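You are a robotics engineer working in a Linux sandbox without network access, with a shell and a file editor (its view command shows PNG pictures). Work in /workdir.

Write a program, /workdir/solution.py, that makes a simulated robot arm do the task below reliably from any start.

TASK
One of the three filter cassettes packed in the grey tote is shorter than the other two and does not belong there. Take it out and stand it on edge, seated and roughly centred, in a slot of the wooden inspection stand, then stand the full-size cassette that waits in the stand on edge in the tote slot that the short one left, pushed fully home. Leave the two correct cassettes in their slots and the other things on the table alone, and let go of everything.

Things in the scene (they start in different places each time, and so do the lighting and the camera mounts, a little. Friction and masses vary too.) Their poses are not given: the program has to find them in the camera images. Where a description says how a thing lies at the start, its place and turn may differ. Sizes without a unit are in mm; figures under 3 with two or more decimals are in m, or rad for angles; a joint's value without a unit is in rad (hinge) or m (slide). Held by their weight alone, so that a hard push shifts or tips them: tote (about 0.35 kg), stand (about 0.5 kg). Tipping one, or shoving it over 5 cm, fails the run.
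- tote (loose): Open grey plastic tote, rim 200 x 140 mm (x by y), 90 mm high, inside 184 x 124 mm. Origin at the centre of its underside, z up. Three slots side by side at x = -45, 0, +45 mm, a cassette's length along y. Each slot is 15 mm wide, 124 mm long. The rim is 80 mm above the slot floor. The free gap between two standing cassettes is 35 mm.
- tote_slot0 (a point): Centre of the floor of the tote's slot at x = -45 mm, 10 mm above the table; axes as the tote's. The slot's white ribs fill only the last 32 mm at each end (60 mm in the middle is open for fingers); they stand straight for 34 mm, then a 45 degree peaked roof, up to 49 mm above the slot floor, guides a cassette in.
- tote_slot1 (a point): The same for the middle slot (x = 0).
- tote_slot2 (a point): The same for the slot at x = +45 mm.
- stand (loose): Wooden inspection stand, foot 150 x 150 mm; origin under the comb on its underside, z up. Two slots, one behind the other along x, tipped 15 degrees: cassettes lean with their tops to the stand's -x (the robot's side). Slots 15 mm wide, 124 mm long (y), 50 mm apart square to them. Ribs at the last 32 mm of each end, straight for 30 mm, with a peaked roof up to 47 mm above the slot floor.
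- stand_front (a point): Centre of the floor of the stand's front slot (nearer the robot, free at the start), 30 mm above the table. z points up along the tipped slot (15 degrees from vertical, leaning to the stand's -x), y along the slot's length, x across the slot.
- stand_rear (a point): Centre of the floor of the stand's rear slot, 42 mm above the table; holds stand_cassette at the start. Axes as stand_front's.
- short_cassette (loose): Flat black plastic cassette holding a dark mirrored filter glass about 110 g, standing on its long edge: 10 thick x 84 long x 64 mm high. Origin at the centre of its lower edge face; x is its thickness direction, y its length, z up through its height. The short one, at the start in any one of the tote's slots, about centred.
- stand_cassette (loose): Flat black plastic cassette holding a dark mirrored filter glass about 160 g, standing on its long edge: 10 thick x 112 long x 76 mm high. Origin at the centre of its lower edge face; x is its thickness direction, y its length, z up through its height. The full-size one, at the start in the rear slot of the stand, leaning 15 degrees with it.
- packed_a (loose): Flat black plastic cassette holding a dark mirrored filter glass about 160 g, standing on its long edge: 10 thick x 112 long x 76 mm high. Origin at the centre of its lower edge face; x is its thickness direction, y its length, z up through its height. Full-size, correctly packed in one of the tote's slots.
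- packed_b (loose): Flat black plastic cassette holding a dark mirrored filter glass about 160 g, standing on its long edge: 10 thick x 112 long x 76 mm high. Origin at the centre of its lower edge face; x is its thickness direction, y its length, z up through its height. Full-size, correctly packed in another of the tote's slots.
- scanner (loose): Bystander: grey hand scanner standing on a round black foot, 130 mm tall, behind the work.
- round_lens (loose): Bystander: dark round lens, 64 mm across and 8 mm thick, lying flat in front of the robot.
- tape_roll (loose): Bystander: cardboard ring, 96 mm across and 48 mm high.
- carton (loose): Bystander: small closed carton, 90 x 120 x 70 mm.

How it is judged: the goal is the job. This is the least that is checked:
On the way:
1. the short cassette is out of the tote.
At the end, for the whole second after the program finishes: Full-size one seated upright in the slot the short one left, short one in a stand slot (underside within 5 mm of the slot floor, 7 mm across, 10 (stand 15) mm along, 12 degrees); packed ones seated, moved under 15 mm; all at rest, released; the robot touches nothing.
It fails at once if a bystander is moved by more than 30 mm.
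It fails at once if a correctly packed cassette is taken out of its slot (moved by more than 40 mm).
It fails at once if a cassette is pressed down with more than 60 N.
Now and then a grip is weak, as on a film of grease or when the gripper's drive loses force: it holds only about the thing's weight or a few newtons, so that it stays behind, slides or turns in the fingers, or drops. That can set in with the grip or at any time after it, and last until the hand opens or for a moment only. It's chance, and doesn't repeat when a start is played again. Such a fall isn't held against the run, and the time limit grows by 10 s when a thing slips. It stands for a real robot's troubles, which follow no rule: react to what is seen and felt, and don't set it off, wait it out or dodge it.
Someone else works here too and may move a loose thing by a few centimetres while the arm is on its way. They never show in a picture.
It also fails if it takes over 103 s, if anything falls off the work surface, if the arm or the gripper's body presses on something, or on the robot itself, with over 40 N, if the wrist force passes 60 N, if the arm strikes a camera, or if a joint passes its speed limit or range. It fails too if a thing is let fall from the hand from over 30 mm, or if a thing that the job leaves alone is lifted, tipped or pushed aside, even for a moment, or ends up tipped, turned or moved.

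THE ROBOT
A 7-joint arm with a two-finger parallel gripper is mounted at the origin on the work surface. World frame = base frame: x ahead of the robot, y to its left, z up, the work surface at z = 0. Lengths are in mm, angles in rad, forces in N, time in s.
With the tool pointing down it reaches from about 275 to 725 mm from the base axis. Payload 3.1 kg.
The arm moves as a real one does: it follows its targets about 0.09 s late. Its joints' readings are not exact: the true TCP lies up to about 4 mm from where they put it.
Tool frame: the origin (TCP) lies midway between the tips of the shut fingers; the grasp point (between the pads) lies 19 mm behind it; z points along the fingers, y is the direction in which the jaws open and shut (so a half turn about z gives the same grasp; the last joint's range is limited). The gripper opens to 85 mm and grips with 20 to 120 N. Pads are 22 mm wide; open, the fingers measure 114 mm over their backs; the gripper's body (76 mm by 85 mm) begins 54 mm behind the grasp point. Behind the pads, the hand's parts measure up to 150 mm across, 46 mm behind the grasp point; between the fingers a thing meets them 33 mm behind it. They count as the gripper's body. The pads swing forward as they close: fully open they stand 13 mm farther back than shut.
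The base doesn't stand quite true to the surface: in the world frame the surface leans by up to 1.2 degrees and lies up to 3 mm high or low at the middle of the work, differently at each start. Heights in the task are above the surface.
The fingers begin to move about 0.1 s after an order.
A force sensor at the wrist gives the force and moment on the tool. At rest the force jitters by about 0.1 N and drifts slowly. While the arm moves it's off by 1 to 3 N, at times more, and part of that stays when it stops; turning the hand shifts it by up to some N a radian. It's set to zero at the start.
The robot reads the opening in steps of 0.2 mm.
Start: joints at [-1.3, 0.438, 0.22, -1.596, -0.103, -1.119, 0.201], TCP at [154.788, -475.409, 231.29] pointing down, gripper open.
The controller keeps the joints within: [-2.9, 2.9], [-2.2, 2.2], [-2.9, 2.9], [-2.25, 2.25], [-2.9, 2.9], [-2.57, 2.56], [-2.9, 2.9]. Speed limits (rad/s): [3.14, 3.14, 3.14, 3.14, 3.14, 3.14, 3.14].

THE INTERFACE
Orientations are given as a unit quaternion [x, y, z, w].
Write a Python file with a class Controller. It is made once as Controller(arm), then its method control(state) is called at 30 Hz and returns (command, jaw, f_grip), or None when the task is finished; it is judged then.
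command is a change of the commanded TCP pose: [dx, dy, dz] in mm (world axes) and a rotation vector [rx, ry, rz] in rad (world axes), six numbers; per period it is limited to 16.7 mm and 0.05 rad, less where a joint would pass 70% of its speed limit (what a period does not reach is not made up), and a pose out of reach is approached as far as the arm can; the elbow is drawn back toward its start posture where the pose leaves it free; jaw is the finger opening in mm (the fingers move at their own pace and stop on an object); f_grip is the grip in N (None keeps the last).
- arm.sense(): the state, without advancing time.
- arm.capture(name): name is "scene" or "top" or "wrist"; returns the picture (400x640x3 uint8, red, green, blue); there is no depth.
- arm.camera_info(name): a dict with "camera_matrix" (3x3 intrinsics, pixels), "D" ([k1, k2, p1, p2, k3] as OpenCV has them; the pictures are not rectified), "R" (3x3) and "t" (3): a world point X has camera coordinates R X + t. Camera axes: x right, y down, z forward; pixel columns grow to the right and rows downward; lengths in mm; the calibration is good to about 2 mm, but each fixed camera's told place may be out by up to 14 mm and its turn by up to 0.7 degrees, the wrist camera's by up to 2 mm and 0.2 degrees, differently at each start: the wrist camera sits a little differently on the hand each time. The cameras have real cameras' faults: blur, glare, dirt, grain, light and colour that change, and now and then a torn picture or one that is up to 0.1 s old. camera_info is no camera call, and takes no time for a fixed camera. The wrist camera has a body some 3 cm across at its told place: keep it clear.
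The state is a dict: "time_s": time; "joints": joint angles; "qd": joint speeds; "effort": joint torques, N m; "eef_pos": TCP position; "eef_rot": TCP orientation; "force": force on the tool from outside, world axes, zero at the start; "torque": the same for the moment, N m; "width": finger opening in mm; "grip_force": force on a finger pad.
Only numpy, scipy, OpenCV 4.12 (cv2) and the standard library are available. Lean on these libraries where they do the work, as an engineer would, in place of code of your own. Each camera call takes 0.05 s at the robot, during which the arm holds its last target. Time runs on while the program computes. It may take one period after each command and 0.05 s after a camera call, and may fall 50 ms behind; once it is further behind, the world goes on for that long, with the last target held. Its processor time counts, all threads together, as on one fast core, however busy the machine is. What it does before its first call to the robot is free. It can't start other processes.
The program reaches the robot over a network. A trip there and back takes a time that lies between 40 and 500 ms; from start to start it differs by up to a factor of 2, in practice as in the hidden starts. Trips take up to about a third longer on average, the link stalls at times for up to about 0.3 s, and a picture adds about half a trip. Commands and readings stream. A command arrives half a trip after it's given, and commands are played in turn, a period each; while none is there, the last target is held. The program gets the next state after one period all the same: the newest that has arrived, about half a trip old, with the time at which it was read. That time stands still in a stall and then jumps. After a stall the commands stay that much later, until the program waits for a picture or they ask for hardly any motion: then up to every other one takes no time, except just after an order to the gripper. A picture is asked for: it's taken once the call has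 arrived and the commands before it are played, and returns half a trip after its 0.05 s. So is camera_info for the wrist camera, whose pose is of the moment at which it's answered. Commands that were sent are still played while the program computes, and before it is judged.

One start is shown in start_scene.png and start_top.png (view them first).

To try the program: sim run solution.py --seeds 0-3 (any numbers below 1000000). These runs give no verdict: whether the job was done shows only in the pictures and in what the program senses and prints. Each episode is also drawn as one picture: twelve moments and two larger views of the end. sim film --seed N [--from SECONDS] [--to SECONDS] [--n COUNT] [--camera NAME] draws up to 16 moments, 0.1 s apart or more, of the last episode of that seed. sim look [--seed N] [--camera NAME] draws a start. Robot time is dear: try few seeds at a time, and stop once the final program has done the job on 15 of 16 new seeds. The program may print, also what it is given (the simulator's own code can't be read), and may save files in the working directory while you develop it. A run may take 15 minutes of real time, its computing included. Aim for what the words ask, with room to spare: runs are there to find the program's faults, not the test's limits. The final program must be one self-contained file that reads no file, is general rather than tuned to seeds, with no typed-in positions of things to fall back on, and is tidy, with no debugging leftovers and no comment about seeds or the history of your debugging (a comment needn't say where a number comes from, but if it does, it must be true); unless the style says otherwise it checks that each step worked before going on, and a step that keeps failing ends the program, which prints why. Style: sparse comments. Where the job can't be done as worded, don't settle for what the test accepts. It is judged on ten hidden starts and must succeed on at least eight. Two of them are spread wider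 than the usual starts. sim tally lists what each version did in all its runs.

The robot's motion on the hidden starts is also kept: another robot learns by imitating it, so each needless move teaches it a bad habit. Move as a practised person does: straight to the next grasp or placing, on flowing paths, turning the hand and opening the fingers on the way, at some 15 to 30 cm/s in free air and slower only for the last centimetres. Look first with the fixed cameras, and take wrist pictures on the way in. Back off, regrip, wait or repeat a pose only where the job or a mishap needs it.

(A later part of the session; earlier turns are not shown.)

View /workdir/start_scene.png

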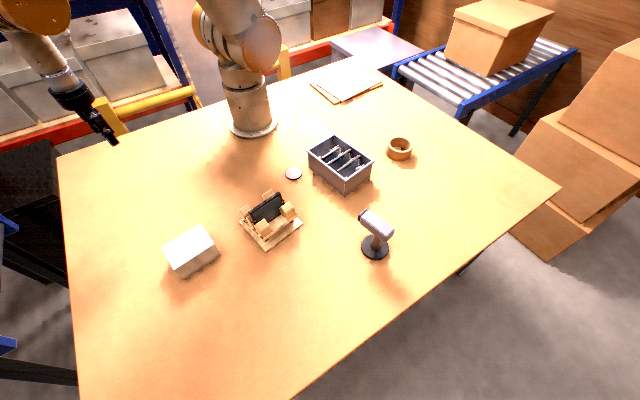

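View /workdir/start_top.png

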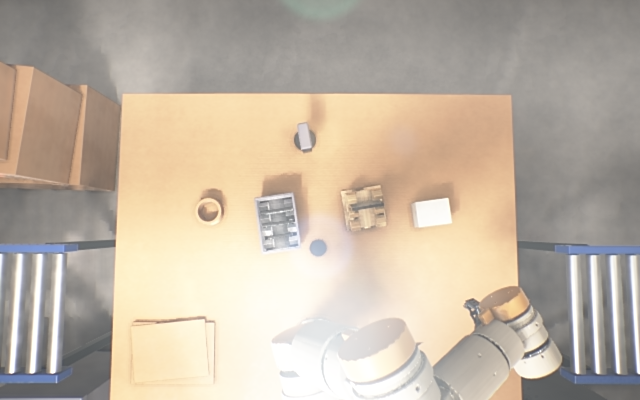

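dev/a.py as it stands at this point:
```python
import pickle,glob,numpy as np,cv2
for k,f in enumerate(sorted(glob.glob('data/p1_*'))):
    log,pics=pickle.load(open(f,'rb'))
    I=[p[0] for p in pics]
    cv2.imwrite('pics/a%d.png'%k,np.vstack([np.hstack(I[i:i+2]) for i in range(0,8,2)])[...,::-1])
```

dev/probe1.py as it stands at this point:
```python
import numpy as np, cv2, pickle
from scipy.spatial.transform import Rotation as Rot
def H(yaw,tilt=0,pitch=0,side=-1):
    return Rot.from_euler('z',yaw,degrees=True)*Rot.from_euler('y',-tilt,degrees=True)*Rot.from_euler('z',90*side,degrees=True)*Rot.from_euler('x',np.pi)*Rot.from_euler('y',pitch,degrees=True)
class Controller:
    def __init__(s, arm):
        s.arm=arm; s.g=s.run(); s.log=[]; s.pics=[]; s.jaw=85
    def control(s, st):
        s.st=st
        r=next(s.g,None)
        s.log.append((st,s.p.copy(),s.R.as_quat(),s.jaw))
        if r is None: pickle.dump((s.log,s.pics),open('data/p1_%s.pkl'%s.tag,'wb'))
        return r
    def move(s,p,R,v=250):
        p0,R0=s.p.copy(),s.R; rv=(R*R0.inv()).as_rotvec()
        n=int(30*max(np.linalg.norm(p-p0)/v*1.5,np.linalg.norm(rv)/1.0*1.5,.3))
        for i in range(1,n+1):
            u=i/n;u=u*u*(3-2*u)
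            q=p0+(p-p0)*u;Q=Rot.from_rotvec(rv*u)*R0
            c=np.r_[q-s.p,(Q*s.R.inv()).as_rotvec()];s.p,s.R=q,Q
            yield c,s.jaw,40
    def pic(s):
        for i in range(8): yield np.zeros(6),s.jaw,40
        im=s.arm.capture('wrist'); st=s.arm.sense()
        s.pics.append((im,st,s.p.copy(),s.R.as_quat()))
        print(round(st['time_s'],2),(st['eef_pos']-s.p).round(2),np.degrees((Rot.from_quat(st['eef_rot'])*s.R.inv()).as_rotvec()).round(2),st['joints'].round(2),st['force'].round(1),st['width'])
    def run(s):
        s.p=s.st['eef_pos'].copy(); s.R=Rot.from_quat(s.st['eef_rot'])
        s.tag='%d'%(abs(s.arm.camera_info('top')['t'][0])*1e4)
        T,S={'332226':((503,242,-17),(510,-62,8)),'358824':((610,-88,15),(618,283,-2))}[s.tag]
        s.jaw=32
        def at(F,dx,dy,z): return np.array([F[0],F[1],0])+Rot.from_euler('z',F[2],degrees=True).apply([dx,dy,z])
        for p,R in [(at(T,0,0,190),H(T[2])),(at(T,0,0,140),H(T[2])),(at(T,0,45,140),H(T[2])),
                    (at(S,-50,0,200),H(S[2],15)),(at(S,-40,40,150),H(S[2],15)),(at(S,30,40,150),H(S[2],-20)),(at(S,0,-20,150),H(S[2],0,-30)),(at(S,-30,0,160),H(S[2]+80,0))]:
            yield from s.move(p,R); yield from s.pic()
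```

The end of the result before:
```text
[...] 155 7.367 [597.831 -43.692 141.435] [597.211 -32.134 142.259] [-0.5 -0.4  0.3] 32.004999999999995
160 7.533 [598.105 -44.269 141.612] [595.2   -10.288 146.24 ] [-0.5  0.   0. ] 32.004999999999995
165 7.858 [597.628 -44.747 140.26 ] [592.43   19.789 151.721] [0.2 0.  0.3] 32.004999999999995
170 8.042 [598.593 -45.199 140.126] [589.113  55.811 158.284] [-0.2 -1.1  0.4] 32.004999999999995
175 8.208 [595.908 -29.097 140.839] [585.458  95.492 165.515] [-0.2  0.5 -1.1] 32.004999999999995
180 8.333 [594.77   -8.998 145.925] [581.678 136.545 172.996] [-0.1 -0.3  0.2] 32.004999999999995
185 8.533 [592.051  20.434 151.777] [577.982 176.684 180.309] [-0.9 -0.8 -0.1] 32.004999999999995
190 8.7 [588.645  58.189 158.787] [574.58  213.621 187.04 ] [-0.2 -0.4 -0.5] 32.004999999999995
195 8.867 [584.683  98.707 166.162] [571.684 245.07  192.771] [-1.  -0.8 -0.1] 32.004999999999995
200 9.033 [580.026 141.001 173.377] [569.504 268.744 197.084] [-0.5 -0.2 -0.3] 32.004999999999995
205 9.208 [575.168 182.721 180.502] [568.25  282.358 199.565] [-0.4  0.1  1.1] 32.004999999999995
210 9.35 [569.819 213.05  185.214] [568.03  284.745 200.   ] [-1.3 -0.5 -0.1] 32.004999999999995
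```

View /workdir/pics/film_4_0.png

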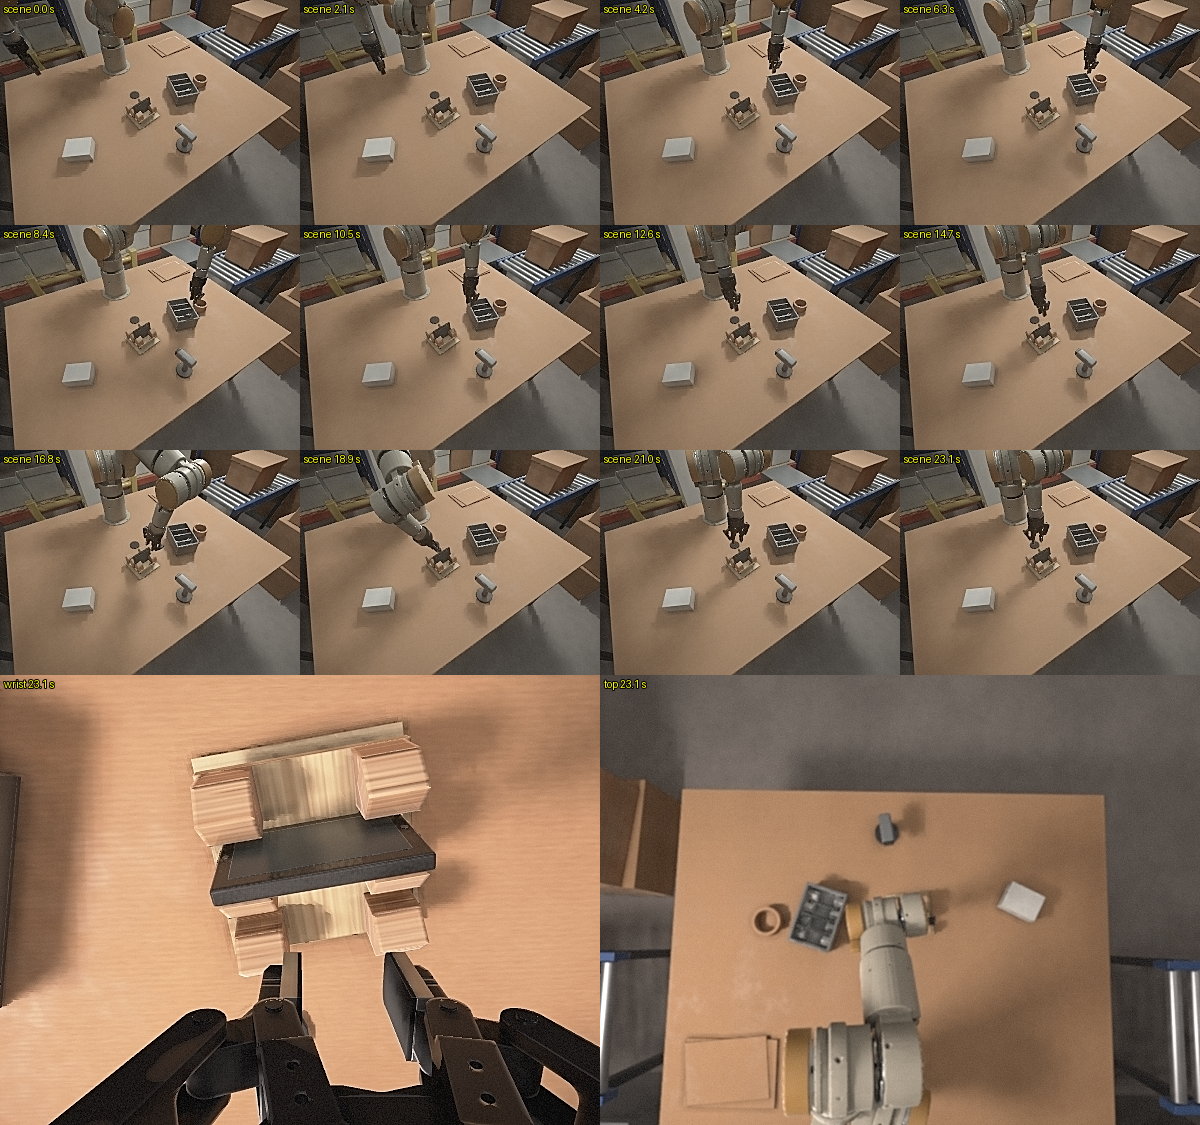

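```bash
cd /workdir; cat > dev/kin.py <<'E'
import pickle,glob,numpy as np
from scipy.spatial.transform import Rotation as Rot
from scipy.optimize import least_squares
np.set_printoptions(precision=3,suppress=True,linewidth=170)
log=sum([pickle.load(open(f,'rb'))[0] for f in glob.glob('data/p1_*')],[])
Q=np.array([l[0]['joints'] for l in log])[::4];P=np.array([l[0]['eef_pos'] for l in log])[::4];O=Rot.from_quat([l[0]['eef_rot'] for l in log][::4])
def fk(x,sg):
    R=Rot.identity(len(Q));p=np.zeros((len(Q),3))
    for i,a in enumerate('zyzyzyz'):
        R=R*Rot.from_euler(a,Q[:,i]*sg[i]); p=p+R.apply(x[3*i:3*i+3])
    return p,R
sg=[1,1,1,-1,1,-1,1]
r=least_squares(lambda x:np.r_[(fk(x,sg)[0]-P).ravel(),x*1e-4],np.zeros(21))
print(r.x.reshape(7,3).T,np.abs(r.fun).max())
E
python3 dev/kin.py
for s in $(seq 2 25); do sim look --seed $s --camera top; done >/dev/null; ls pics | wc -l
python3 - <<'E'
import cv2,numpy as np,glob,re
fs=sorted(glob.glob('/workdir/pics/look_*'),key=lambda f:int(re.findall(r'\d+',f)[-1]))[-24:]
print(fs[0],fs[-1])
I=[cv2.imread(f)[85:315,120:520] for f in fs]
cv2.imwrite('/workdir/pics/a.png',np.vstack([np.hstack(I[i:i+4]) for i in range(0,24,4)]))
E
```

View /workdir/pics/a.png

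```text
[[  0.     -0.      0.     -0.      0.      0.      0.   ]
 [ 59.7    59.7   -49.665 -49.665 -37.01  -37.01   -0.   ]
 [365.96  208.345 208.345 163.39  163.39  180.15  180.15 ]] 0.03659599930894352
34
/workdir/pics/look_6.png /workdir/pics/look_29.png
```

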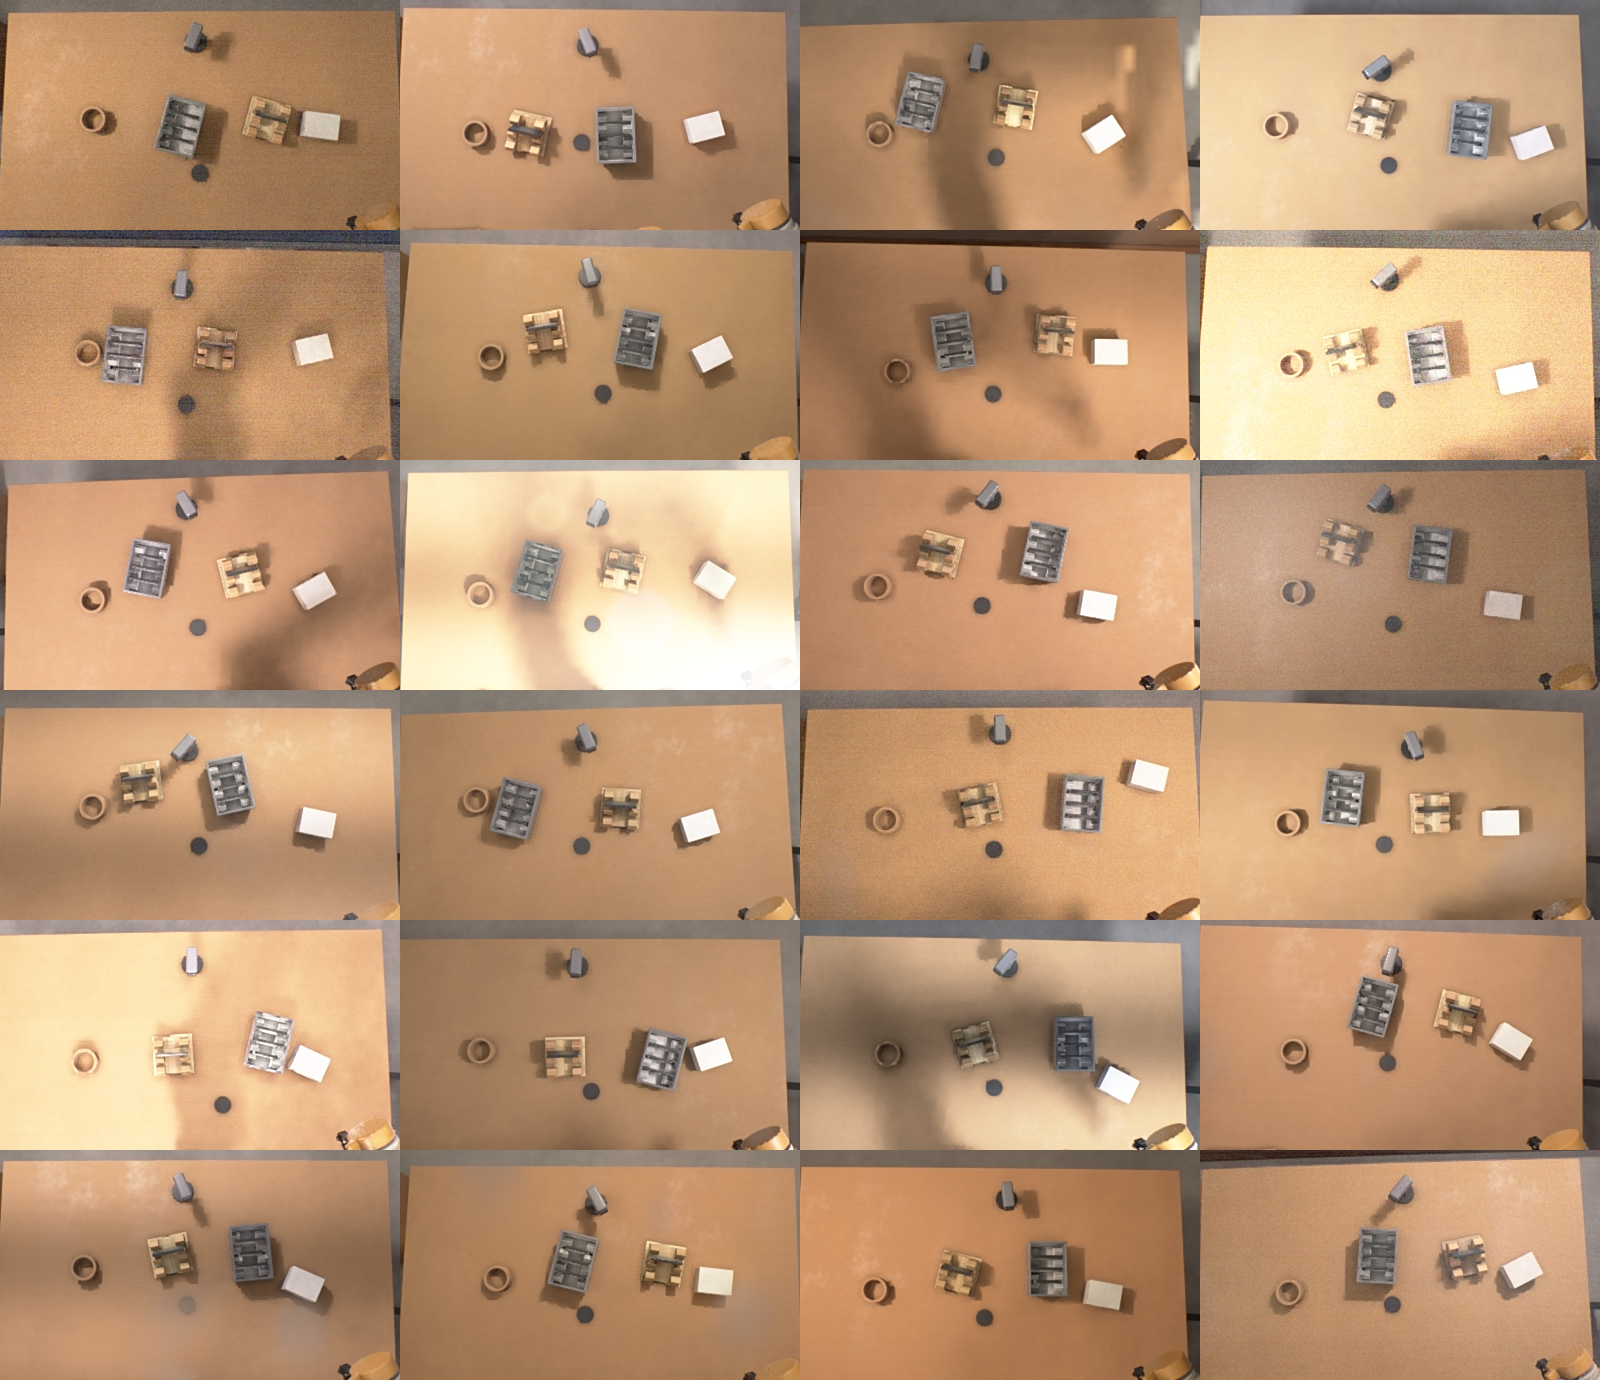

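```bash
cd /workdir; cat > dev/vis.py <<'E'
import cv2
import numpy as np
from scipy.spatial import ConvexHull
from scipy.spatial.transform import Rotation as Rot

cv2.setNumThreads(1)


# ---------------------------------------------------------------- geometry

def pose(x=0.0, y=0.0, z=0.0, rx=0.0, ry=0.0, rz=0.0):
    T = np.eye(4)
    T[:3, :3] = Rot.from_rotvec([rx, ry, rz]).as_matrix()
    T[:3, 3] = x, y, z
    return T


inv = np.linalg.inv
norm = np.linalg.norm


def apply(T, points):
    return np.asarray(points) @ T[:3, :3].T + T[:3, 3]


def yaw_of(T):
    return np.arctan2(T[1, 0], T[0, 0])


def turn_between(A, B):
    return Rot.from_matrix(B[:3, :3] @ A[:3, :3].T).as_rotvec()


class Prism:
    """A convex x-z outline drawn out along y."""

    def __init__(self, outline, y0, y1, T=np.eye(4)):
        a, b = (apply(T, [(x, y, z) for x, z in outline]) for y in (y0, y1))
        self.corners = np.vstack([a, b])
        self.planes = np.unique(ConvexHull(self.corners).equations.round(6), axis=0)
        self.edges = [*zip(a, np.roll(a, 1, 0)), *zip(b, np.roll(b, 1, 0)), *zip(a, b)]

    def hides(self, eye, points):
        start = points @ self.planes[:, :3].T + self.planes[:, 3] + 0.05
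        slope = (eye - points) @ self.planes[:, :3].T + 1e-9
        t = -start / slope
        enter = np.where(slope < 0, t, 0).max(1).clip(0, None)
        leave = np.where(slope > 0, t, 1).min(1).clip(None, 1)
        return enter < leave


def box(x0, x1, y0, y1, z0, z1, T=np.eye(4)):
    return Prism([(x0, z0), (x1, z0), (x1, z1), (x0, z1)], y0, y1, T)


def ribs(centres, half, straight, T):
    return [Prism([(x - half, 0), (x + half, 0), (x + half, straight), (x, straight + half),
                   (x - half, straight)], 30 * end, 62 * end, T) for x in centres for end in (-1, 1)]


def rectangle(hx, hy, z):
    c = np.array([(-hx, -hy, z), (hx, -hy, z), (hx, hy, z), (-hx, hy, z)], float)
    return list(zip(c, np.roll(c, 1, 0)))


class Model:
    """Points along a thing's edges, and the solids that may hide them."""

    def __init__(self, solids, edges, spacing=4.0):
        self.solids = solids
        points, tangents = [], []
        for a, b in edges:
            n = max(2, round(norm(b - a) / spacing))
            points.append(a + np.outer((np.arange(n) + 0.8) / (n + 0.6), b - a))
            tangents.append(np.tile((b - a) / norm(b - a), (n, 1)))
        self.points, self.tangents = np.vstack(points), np.vstack(tangents)

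    def hides(self, T, eye, points):
        back = inv(T)
        eye, points = apply(back, eye), apply(back, points)
        return np.any([s.hides(eye, points) for s in self.solids], axis=0)


def edges_of(solids):
    return [e for s in solids for e in s.edges]


class View:
    """An undistorted picture with its camera pose."""

    def __init__(self, image, info, camera):
        self.K = np.asarray(info["camera_matrix"], float)
        self.eye = camera[:3, 3]
        self.P = self.K @ inv(camera)[:3]
        self.size = image.shape[1::-1]
        maps = cv2.initUndistortRectifyMap(self.K, np.asarray(info["D"], float), None, self.K,
                                           self.size, cv2.CV_32FC1)
        self.image = cv2.remap(image, *maps, cv2.INTER_LINEAR, borderMode=cv2.BORDER_REPLICATE)
        self.tone = cv2.GaussianBlur(np.sqrt(self.image.astype(np.float32) + 10), (0, 0), 0.7)
        self.blockers = []

    def project(self, points):
        h = points @ self.P[:, :3].T + self.P[:, 3]
        return h[..., :2] / h[..., 2:]

    def visible(self, model, T):
        points = apply(T, model.points)
        uv = self.project(points)
        ok = np.all((uv > 4) & (uv < np.subtract(self.size, 5)), axis=1)
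        for m, at in [(model, T), *self.blockers]:
            ok &= ~m.hides(at, self.eye, points)
        return model.points[ok], model.tangents[ok]

    def normals(self, T, points, tangents):
        uv = self.project(apply(T, points))
        d = self.project(apply(T, points + tangents)) - uv
        d /= norm(d, axis=1, keepdims=True) + 1e-9
        return uv, d[:, ::-1] * (1, -1)

    def profiles(self, uv, n, reach):
        """Edge strength at whole-pixel steps along each normal."""
        steps = np.arange(-reach - 1, reach + 2)
        at = uv[:, None] + steps[:, None] * n[:, None]
        along = (n[:, ::-1] * (1, -1))[:, None]
        tone = sum(cv2.remap(self.tone, (at + k * along).astype(np.float32), None, cv2.INTER_LINEAR,
                             borderMode=cv2.BORDER_REPLICATE) for k in (-1.5, 0, 1.5)) / 3
        return norm(tone[:, 2:] - tone[:, :-2], axis=2) / 2

    def refine(self, model, T, sigma, reaches=(6, 4, 3, 2, 2)):
        """Pull the model onto the picture's edges; sigma is the prior spread of its six freedoms."""
        sigma = np.asarray(sigma, float)
        total = np.zeros(6)
        points, tangents = self.visible(model, T)
        if len(points) < 8:
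            return T, 0.0
        rows = np.arange(len(points))
        for reach in reaches:
            uv, n = self.normals(T, points, tangents)
            g = self.profiles(uv, n, reach + 1)
            left, mid, right = g[:, :-2], g[:, 1:-1], g[:, 2:]
            steps = np.arange(-reach, reach + 1)
            merit = (mid >= left) * (mid > right) * mid ** 2 / (mid ** 2 + EDGE ** 2)
            k = (merit * mid ** 0.3 * np.exp(-0.5 * (steps / (0.7 * reach)) ** 2)).argmax(1)
            a, b, c = left[rows, k], mid[rows, k], right[rows, k]
            miss = steps[k] + np.clip(0.5 * (c - a) / np.maximum(2 * b - a - c, 1e-6), -0.5, 0.5)
            M = self.P @ T
            depth = points @ M[2, :3] + M[2, 3]
            shift = (n @ M[:2, :3] - (n * uv).sum(1)[:, None] * M[2, :3]) / depth[:, None]
            J = np.hstack([shift, np.cross(points, shift)]) * sigma
            step = np.zeros(6)
            for _ in range(4):
                w = merit[rows, k] / (1 + ((miss - J @ step) / (0.35 * reach)) ** 2) ** 2
                A = J.T * w * 0.5
                step = np.linalg.solve(A @ J + np.eye(6), A @ miss - total)
            total += step
            T = T @ pose(*(step * sigma))
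        return T, float(np.mean(merit[rows, k] * np.exp(-0.5 * (miss - J @ step) ** 2)))

EDGE = 0.2
LEAN = np.radians(15)
COMB = pose(z=36, ry=-LEAN)
E
cat > dev/tools.py <<'E'
import pickle,glob,numpy as np,cv2,sys
from scipy.spatial.transform import Rotation as Rot
np.set_printoptions(precision=2,suppress=True,linewidth=170)
def tcp(s):
    T=np.eye(4);T[:3,:3]=Rot.from_quat(s['eef_rot']).as_matrix();T[:3,3]=s['eef_pos'];return T
def campose(c):
    T=np.eye(4);T[:3,:3]=c['R'];T[:3,3]=c['t'];return np.linalg.inv(T)
d0=pickle.load(open('/workdir/data/p0_358824.pkl','rb'))
WI=d0['wrist'][1]; MOUNT=np.linalg.inv(tcp(d0['state']))@campose(WI)
def six(T): return np.r_[T[:3,3],np.degrees(Rot.from_matrix(T[:3,:3]).as_rotvec())]
def draw(v,items,z=2,crop=None,gam=True):
    im=v.image
    if gam: im=(255*(im/max(np.percentile(im,99),1)).clip(0,1)**0.7).astype('u1')
    im=cv2.resize(im[...,::-1],None,fx=z,fy=z,interpolation=cv2.INTER_CUBIC)
    for (m,T),c in zip(items,[(0,255,0),(0,0,255),(255,255,0),(255,0,255)]*3):
        p,_=v.visible(m,T)
        for u in v.project(p@T[:3,:3].T+T[:3,3]): cv2.circle(im,tuple((((u+.5)*z-.5)*16).astype(int).tolist()),14,c,-1,cv2.LINE_AA,4)
    if crop: im=im[int(crop[1]*z):int(crop[3]*z),int(crop[0]*z):int(crop[2]*z)]
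    return np.ascontiguousarray(im)
def sheet(I,n,f='/workdir/pics/a.png'):
    I=list(I)+[0*I[0]]*(-len(I)%n)
    cv2.imwrite(f,np.vstack([np.hstack(I[i:i+n]) for i in range(0,len(I),n)]))
E
cat > dev/a.py <<'E'
from tools import *; from vis import *
tr=ribs((-67.5,-22.5,22.5,67.5),15,34,pose(z=10))
walls=[box(-100,100,62*s,70*s,0,90) for s in (-1,1)]+[box(92*s,100*s,-70,70,0,90) for s in (-1,1)]
TOTE=Model(tr+walls,rectangle(100,70,90)+rectangle(92,62,90)+edges_of(tr))
sr=ribs((-50,0,50),17.5,30,COMB)
ex=[box(-75,75,-75,75,0,10),box(-67.5,67.5,-66,66,-8,0,COMB)]
STAND=Model(sr,edges_of(sr)); S2=Model(sr+ex,edges_of(ex))
I=[];J=[]
for tag,(T,S) in {'332226':((503,242,-17),(510,-62,8)),'358824':((610,-88,15),(618,283,-2))}.items():
    log,pics=pickle.load(open('data/p1_%s.pkl'%tag,'rb'))
    for i,(im,st,_,_) in enumerate(pics):
        v=View(im,WI,tcp(st)@MOUNT); m,F=(TOTE,T) if i<3 else (STAND,S)
        r=max((v.refine(m,pose(F[0]+dx,F[1]+dy,0,rz=np.radians(F[2])),(10,10,6,.02,.02,.05),(8,6,4,3,2,2,2)) for dx in range(-24,25,6) for dy in range(-24,25,6)),key=lambda r:r[1])
        print(six(r[0]),r[1])
        if i in(1,2): I.append(draw(v,[(m,r[0])],2,(150,0,580,330)))
        if i>4: J.append(draw(v,[(m,r[0]),(S2,r[0])],2.5,(180,0,520,280)))
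sheet(I,2,'pics/a0.png');sheet(J,2,'pics/a1.png')
E
python3 dev/a.py
```

View /workdir/pics/a0.png

View /workdir/pics/a1.png

```text
[492.34 238.07   3.98   0.31   0.49 -16.82] 0.6133823964880429
[493.64 237.03   4.21   0.36   0.18 -16.87] 0.5555862691794198
[492.43 235.25   3.12   0.3    0.21 -17.1 ] 0.565446436583333
[506.79 -63.     2.88  -0.63   0.23   7.46] 0.6151277265638804
[503.98 -65.02   2.23  -0.41   0.57   7.39] 0.6287000594140483
[504.67 -63.94   1.44   0.88   0.33   7.48] 0.5765509647882033
[506.12 -60.38   1.6    0.83  -0.04   7.59] 0.631866628380596
[504.49 -62.8   -0.45   0.58   0.37   7.54] 0.49986572989057193
[ 615.25 -104.93   -3.72   -0.94    1.03   15.02] 0.6119307199103113
[ 616.83 -103.41   -2.05    0.27    0.72   15.04] 0.6196948879791332
[ 615.49 -102.38   -2.97    0.44    0.87   15.01] 0.6235076044407196
[629.2  266.41  -3.06   0.02   1.58  -3.64] 0.6032490533144398
[630.09 269.62  -1.19   0.3    1.53  -3.45] 0.5400776805394021
[628.09 268.1   -3.14   0.25   1.23  -3.22] 0.5082134463302864
[630.99 271.17  -0.3    0.63   1.    -3.22] 0.6337597538687197
[627.58 268.04   0.03  -0.01   1.47  -3.53] 0.59241221637061
```

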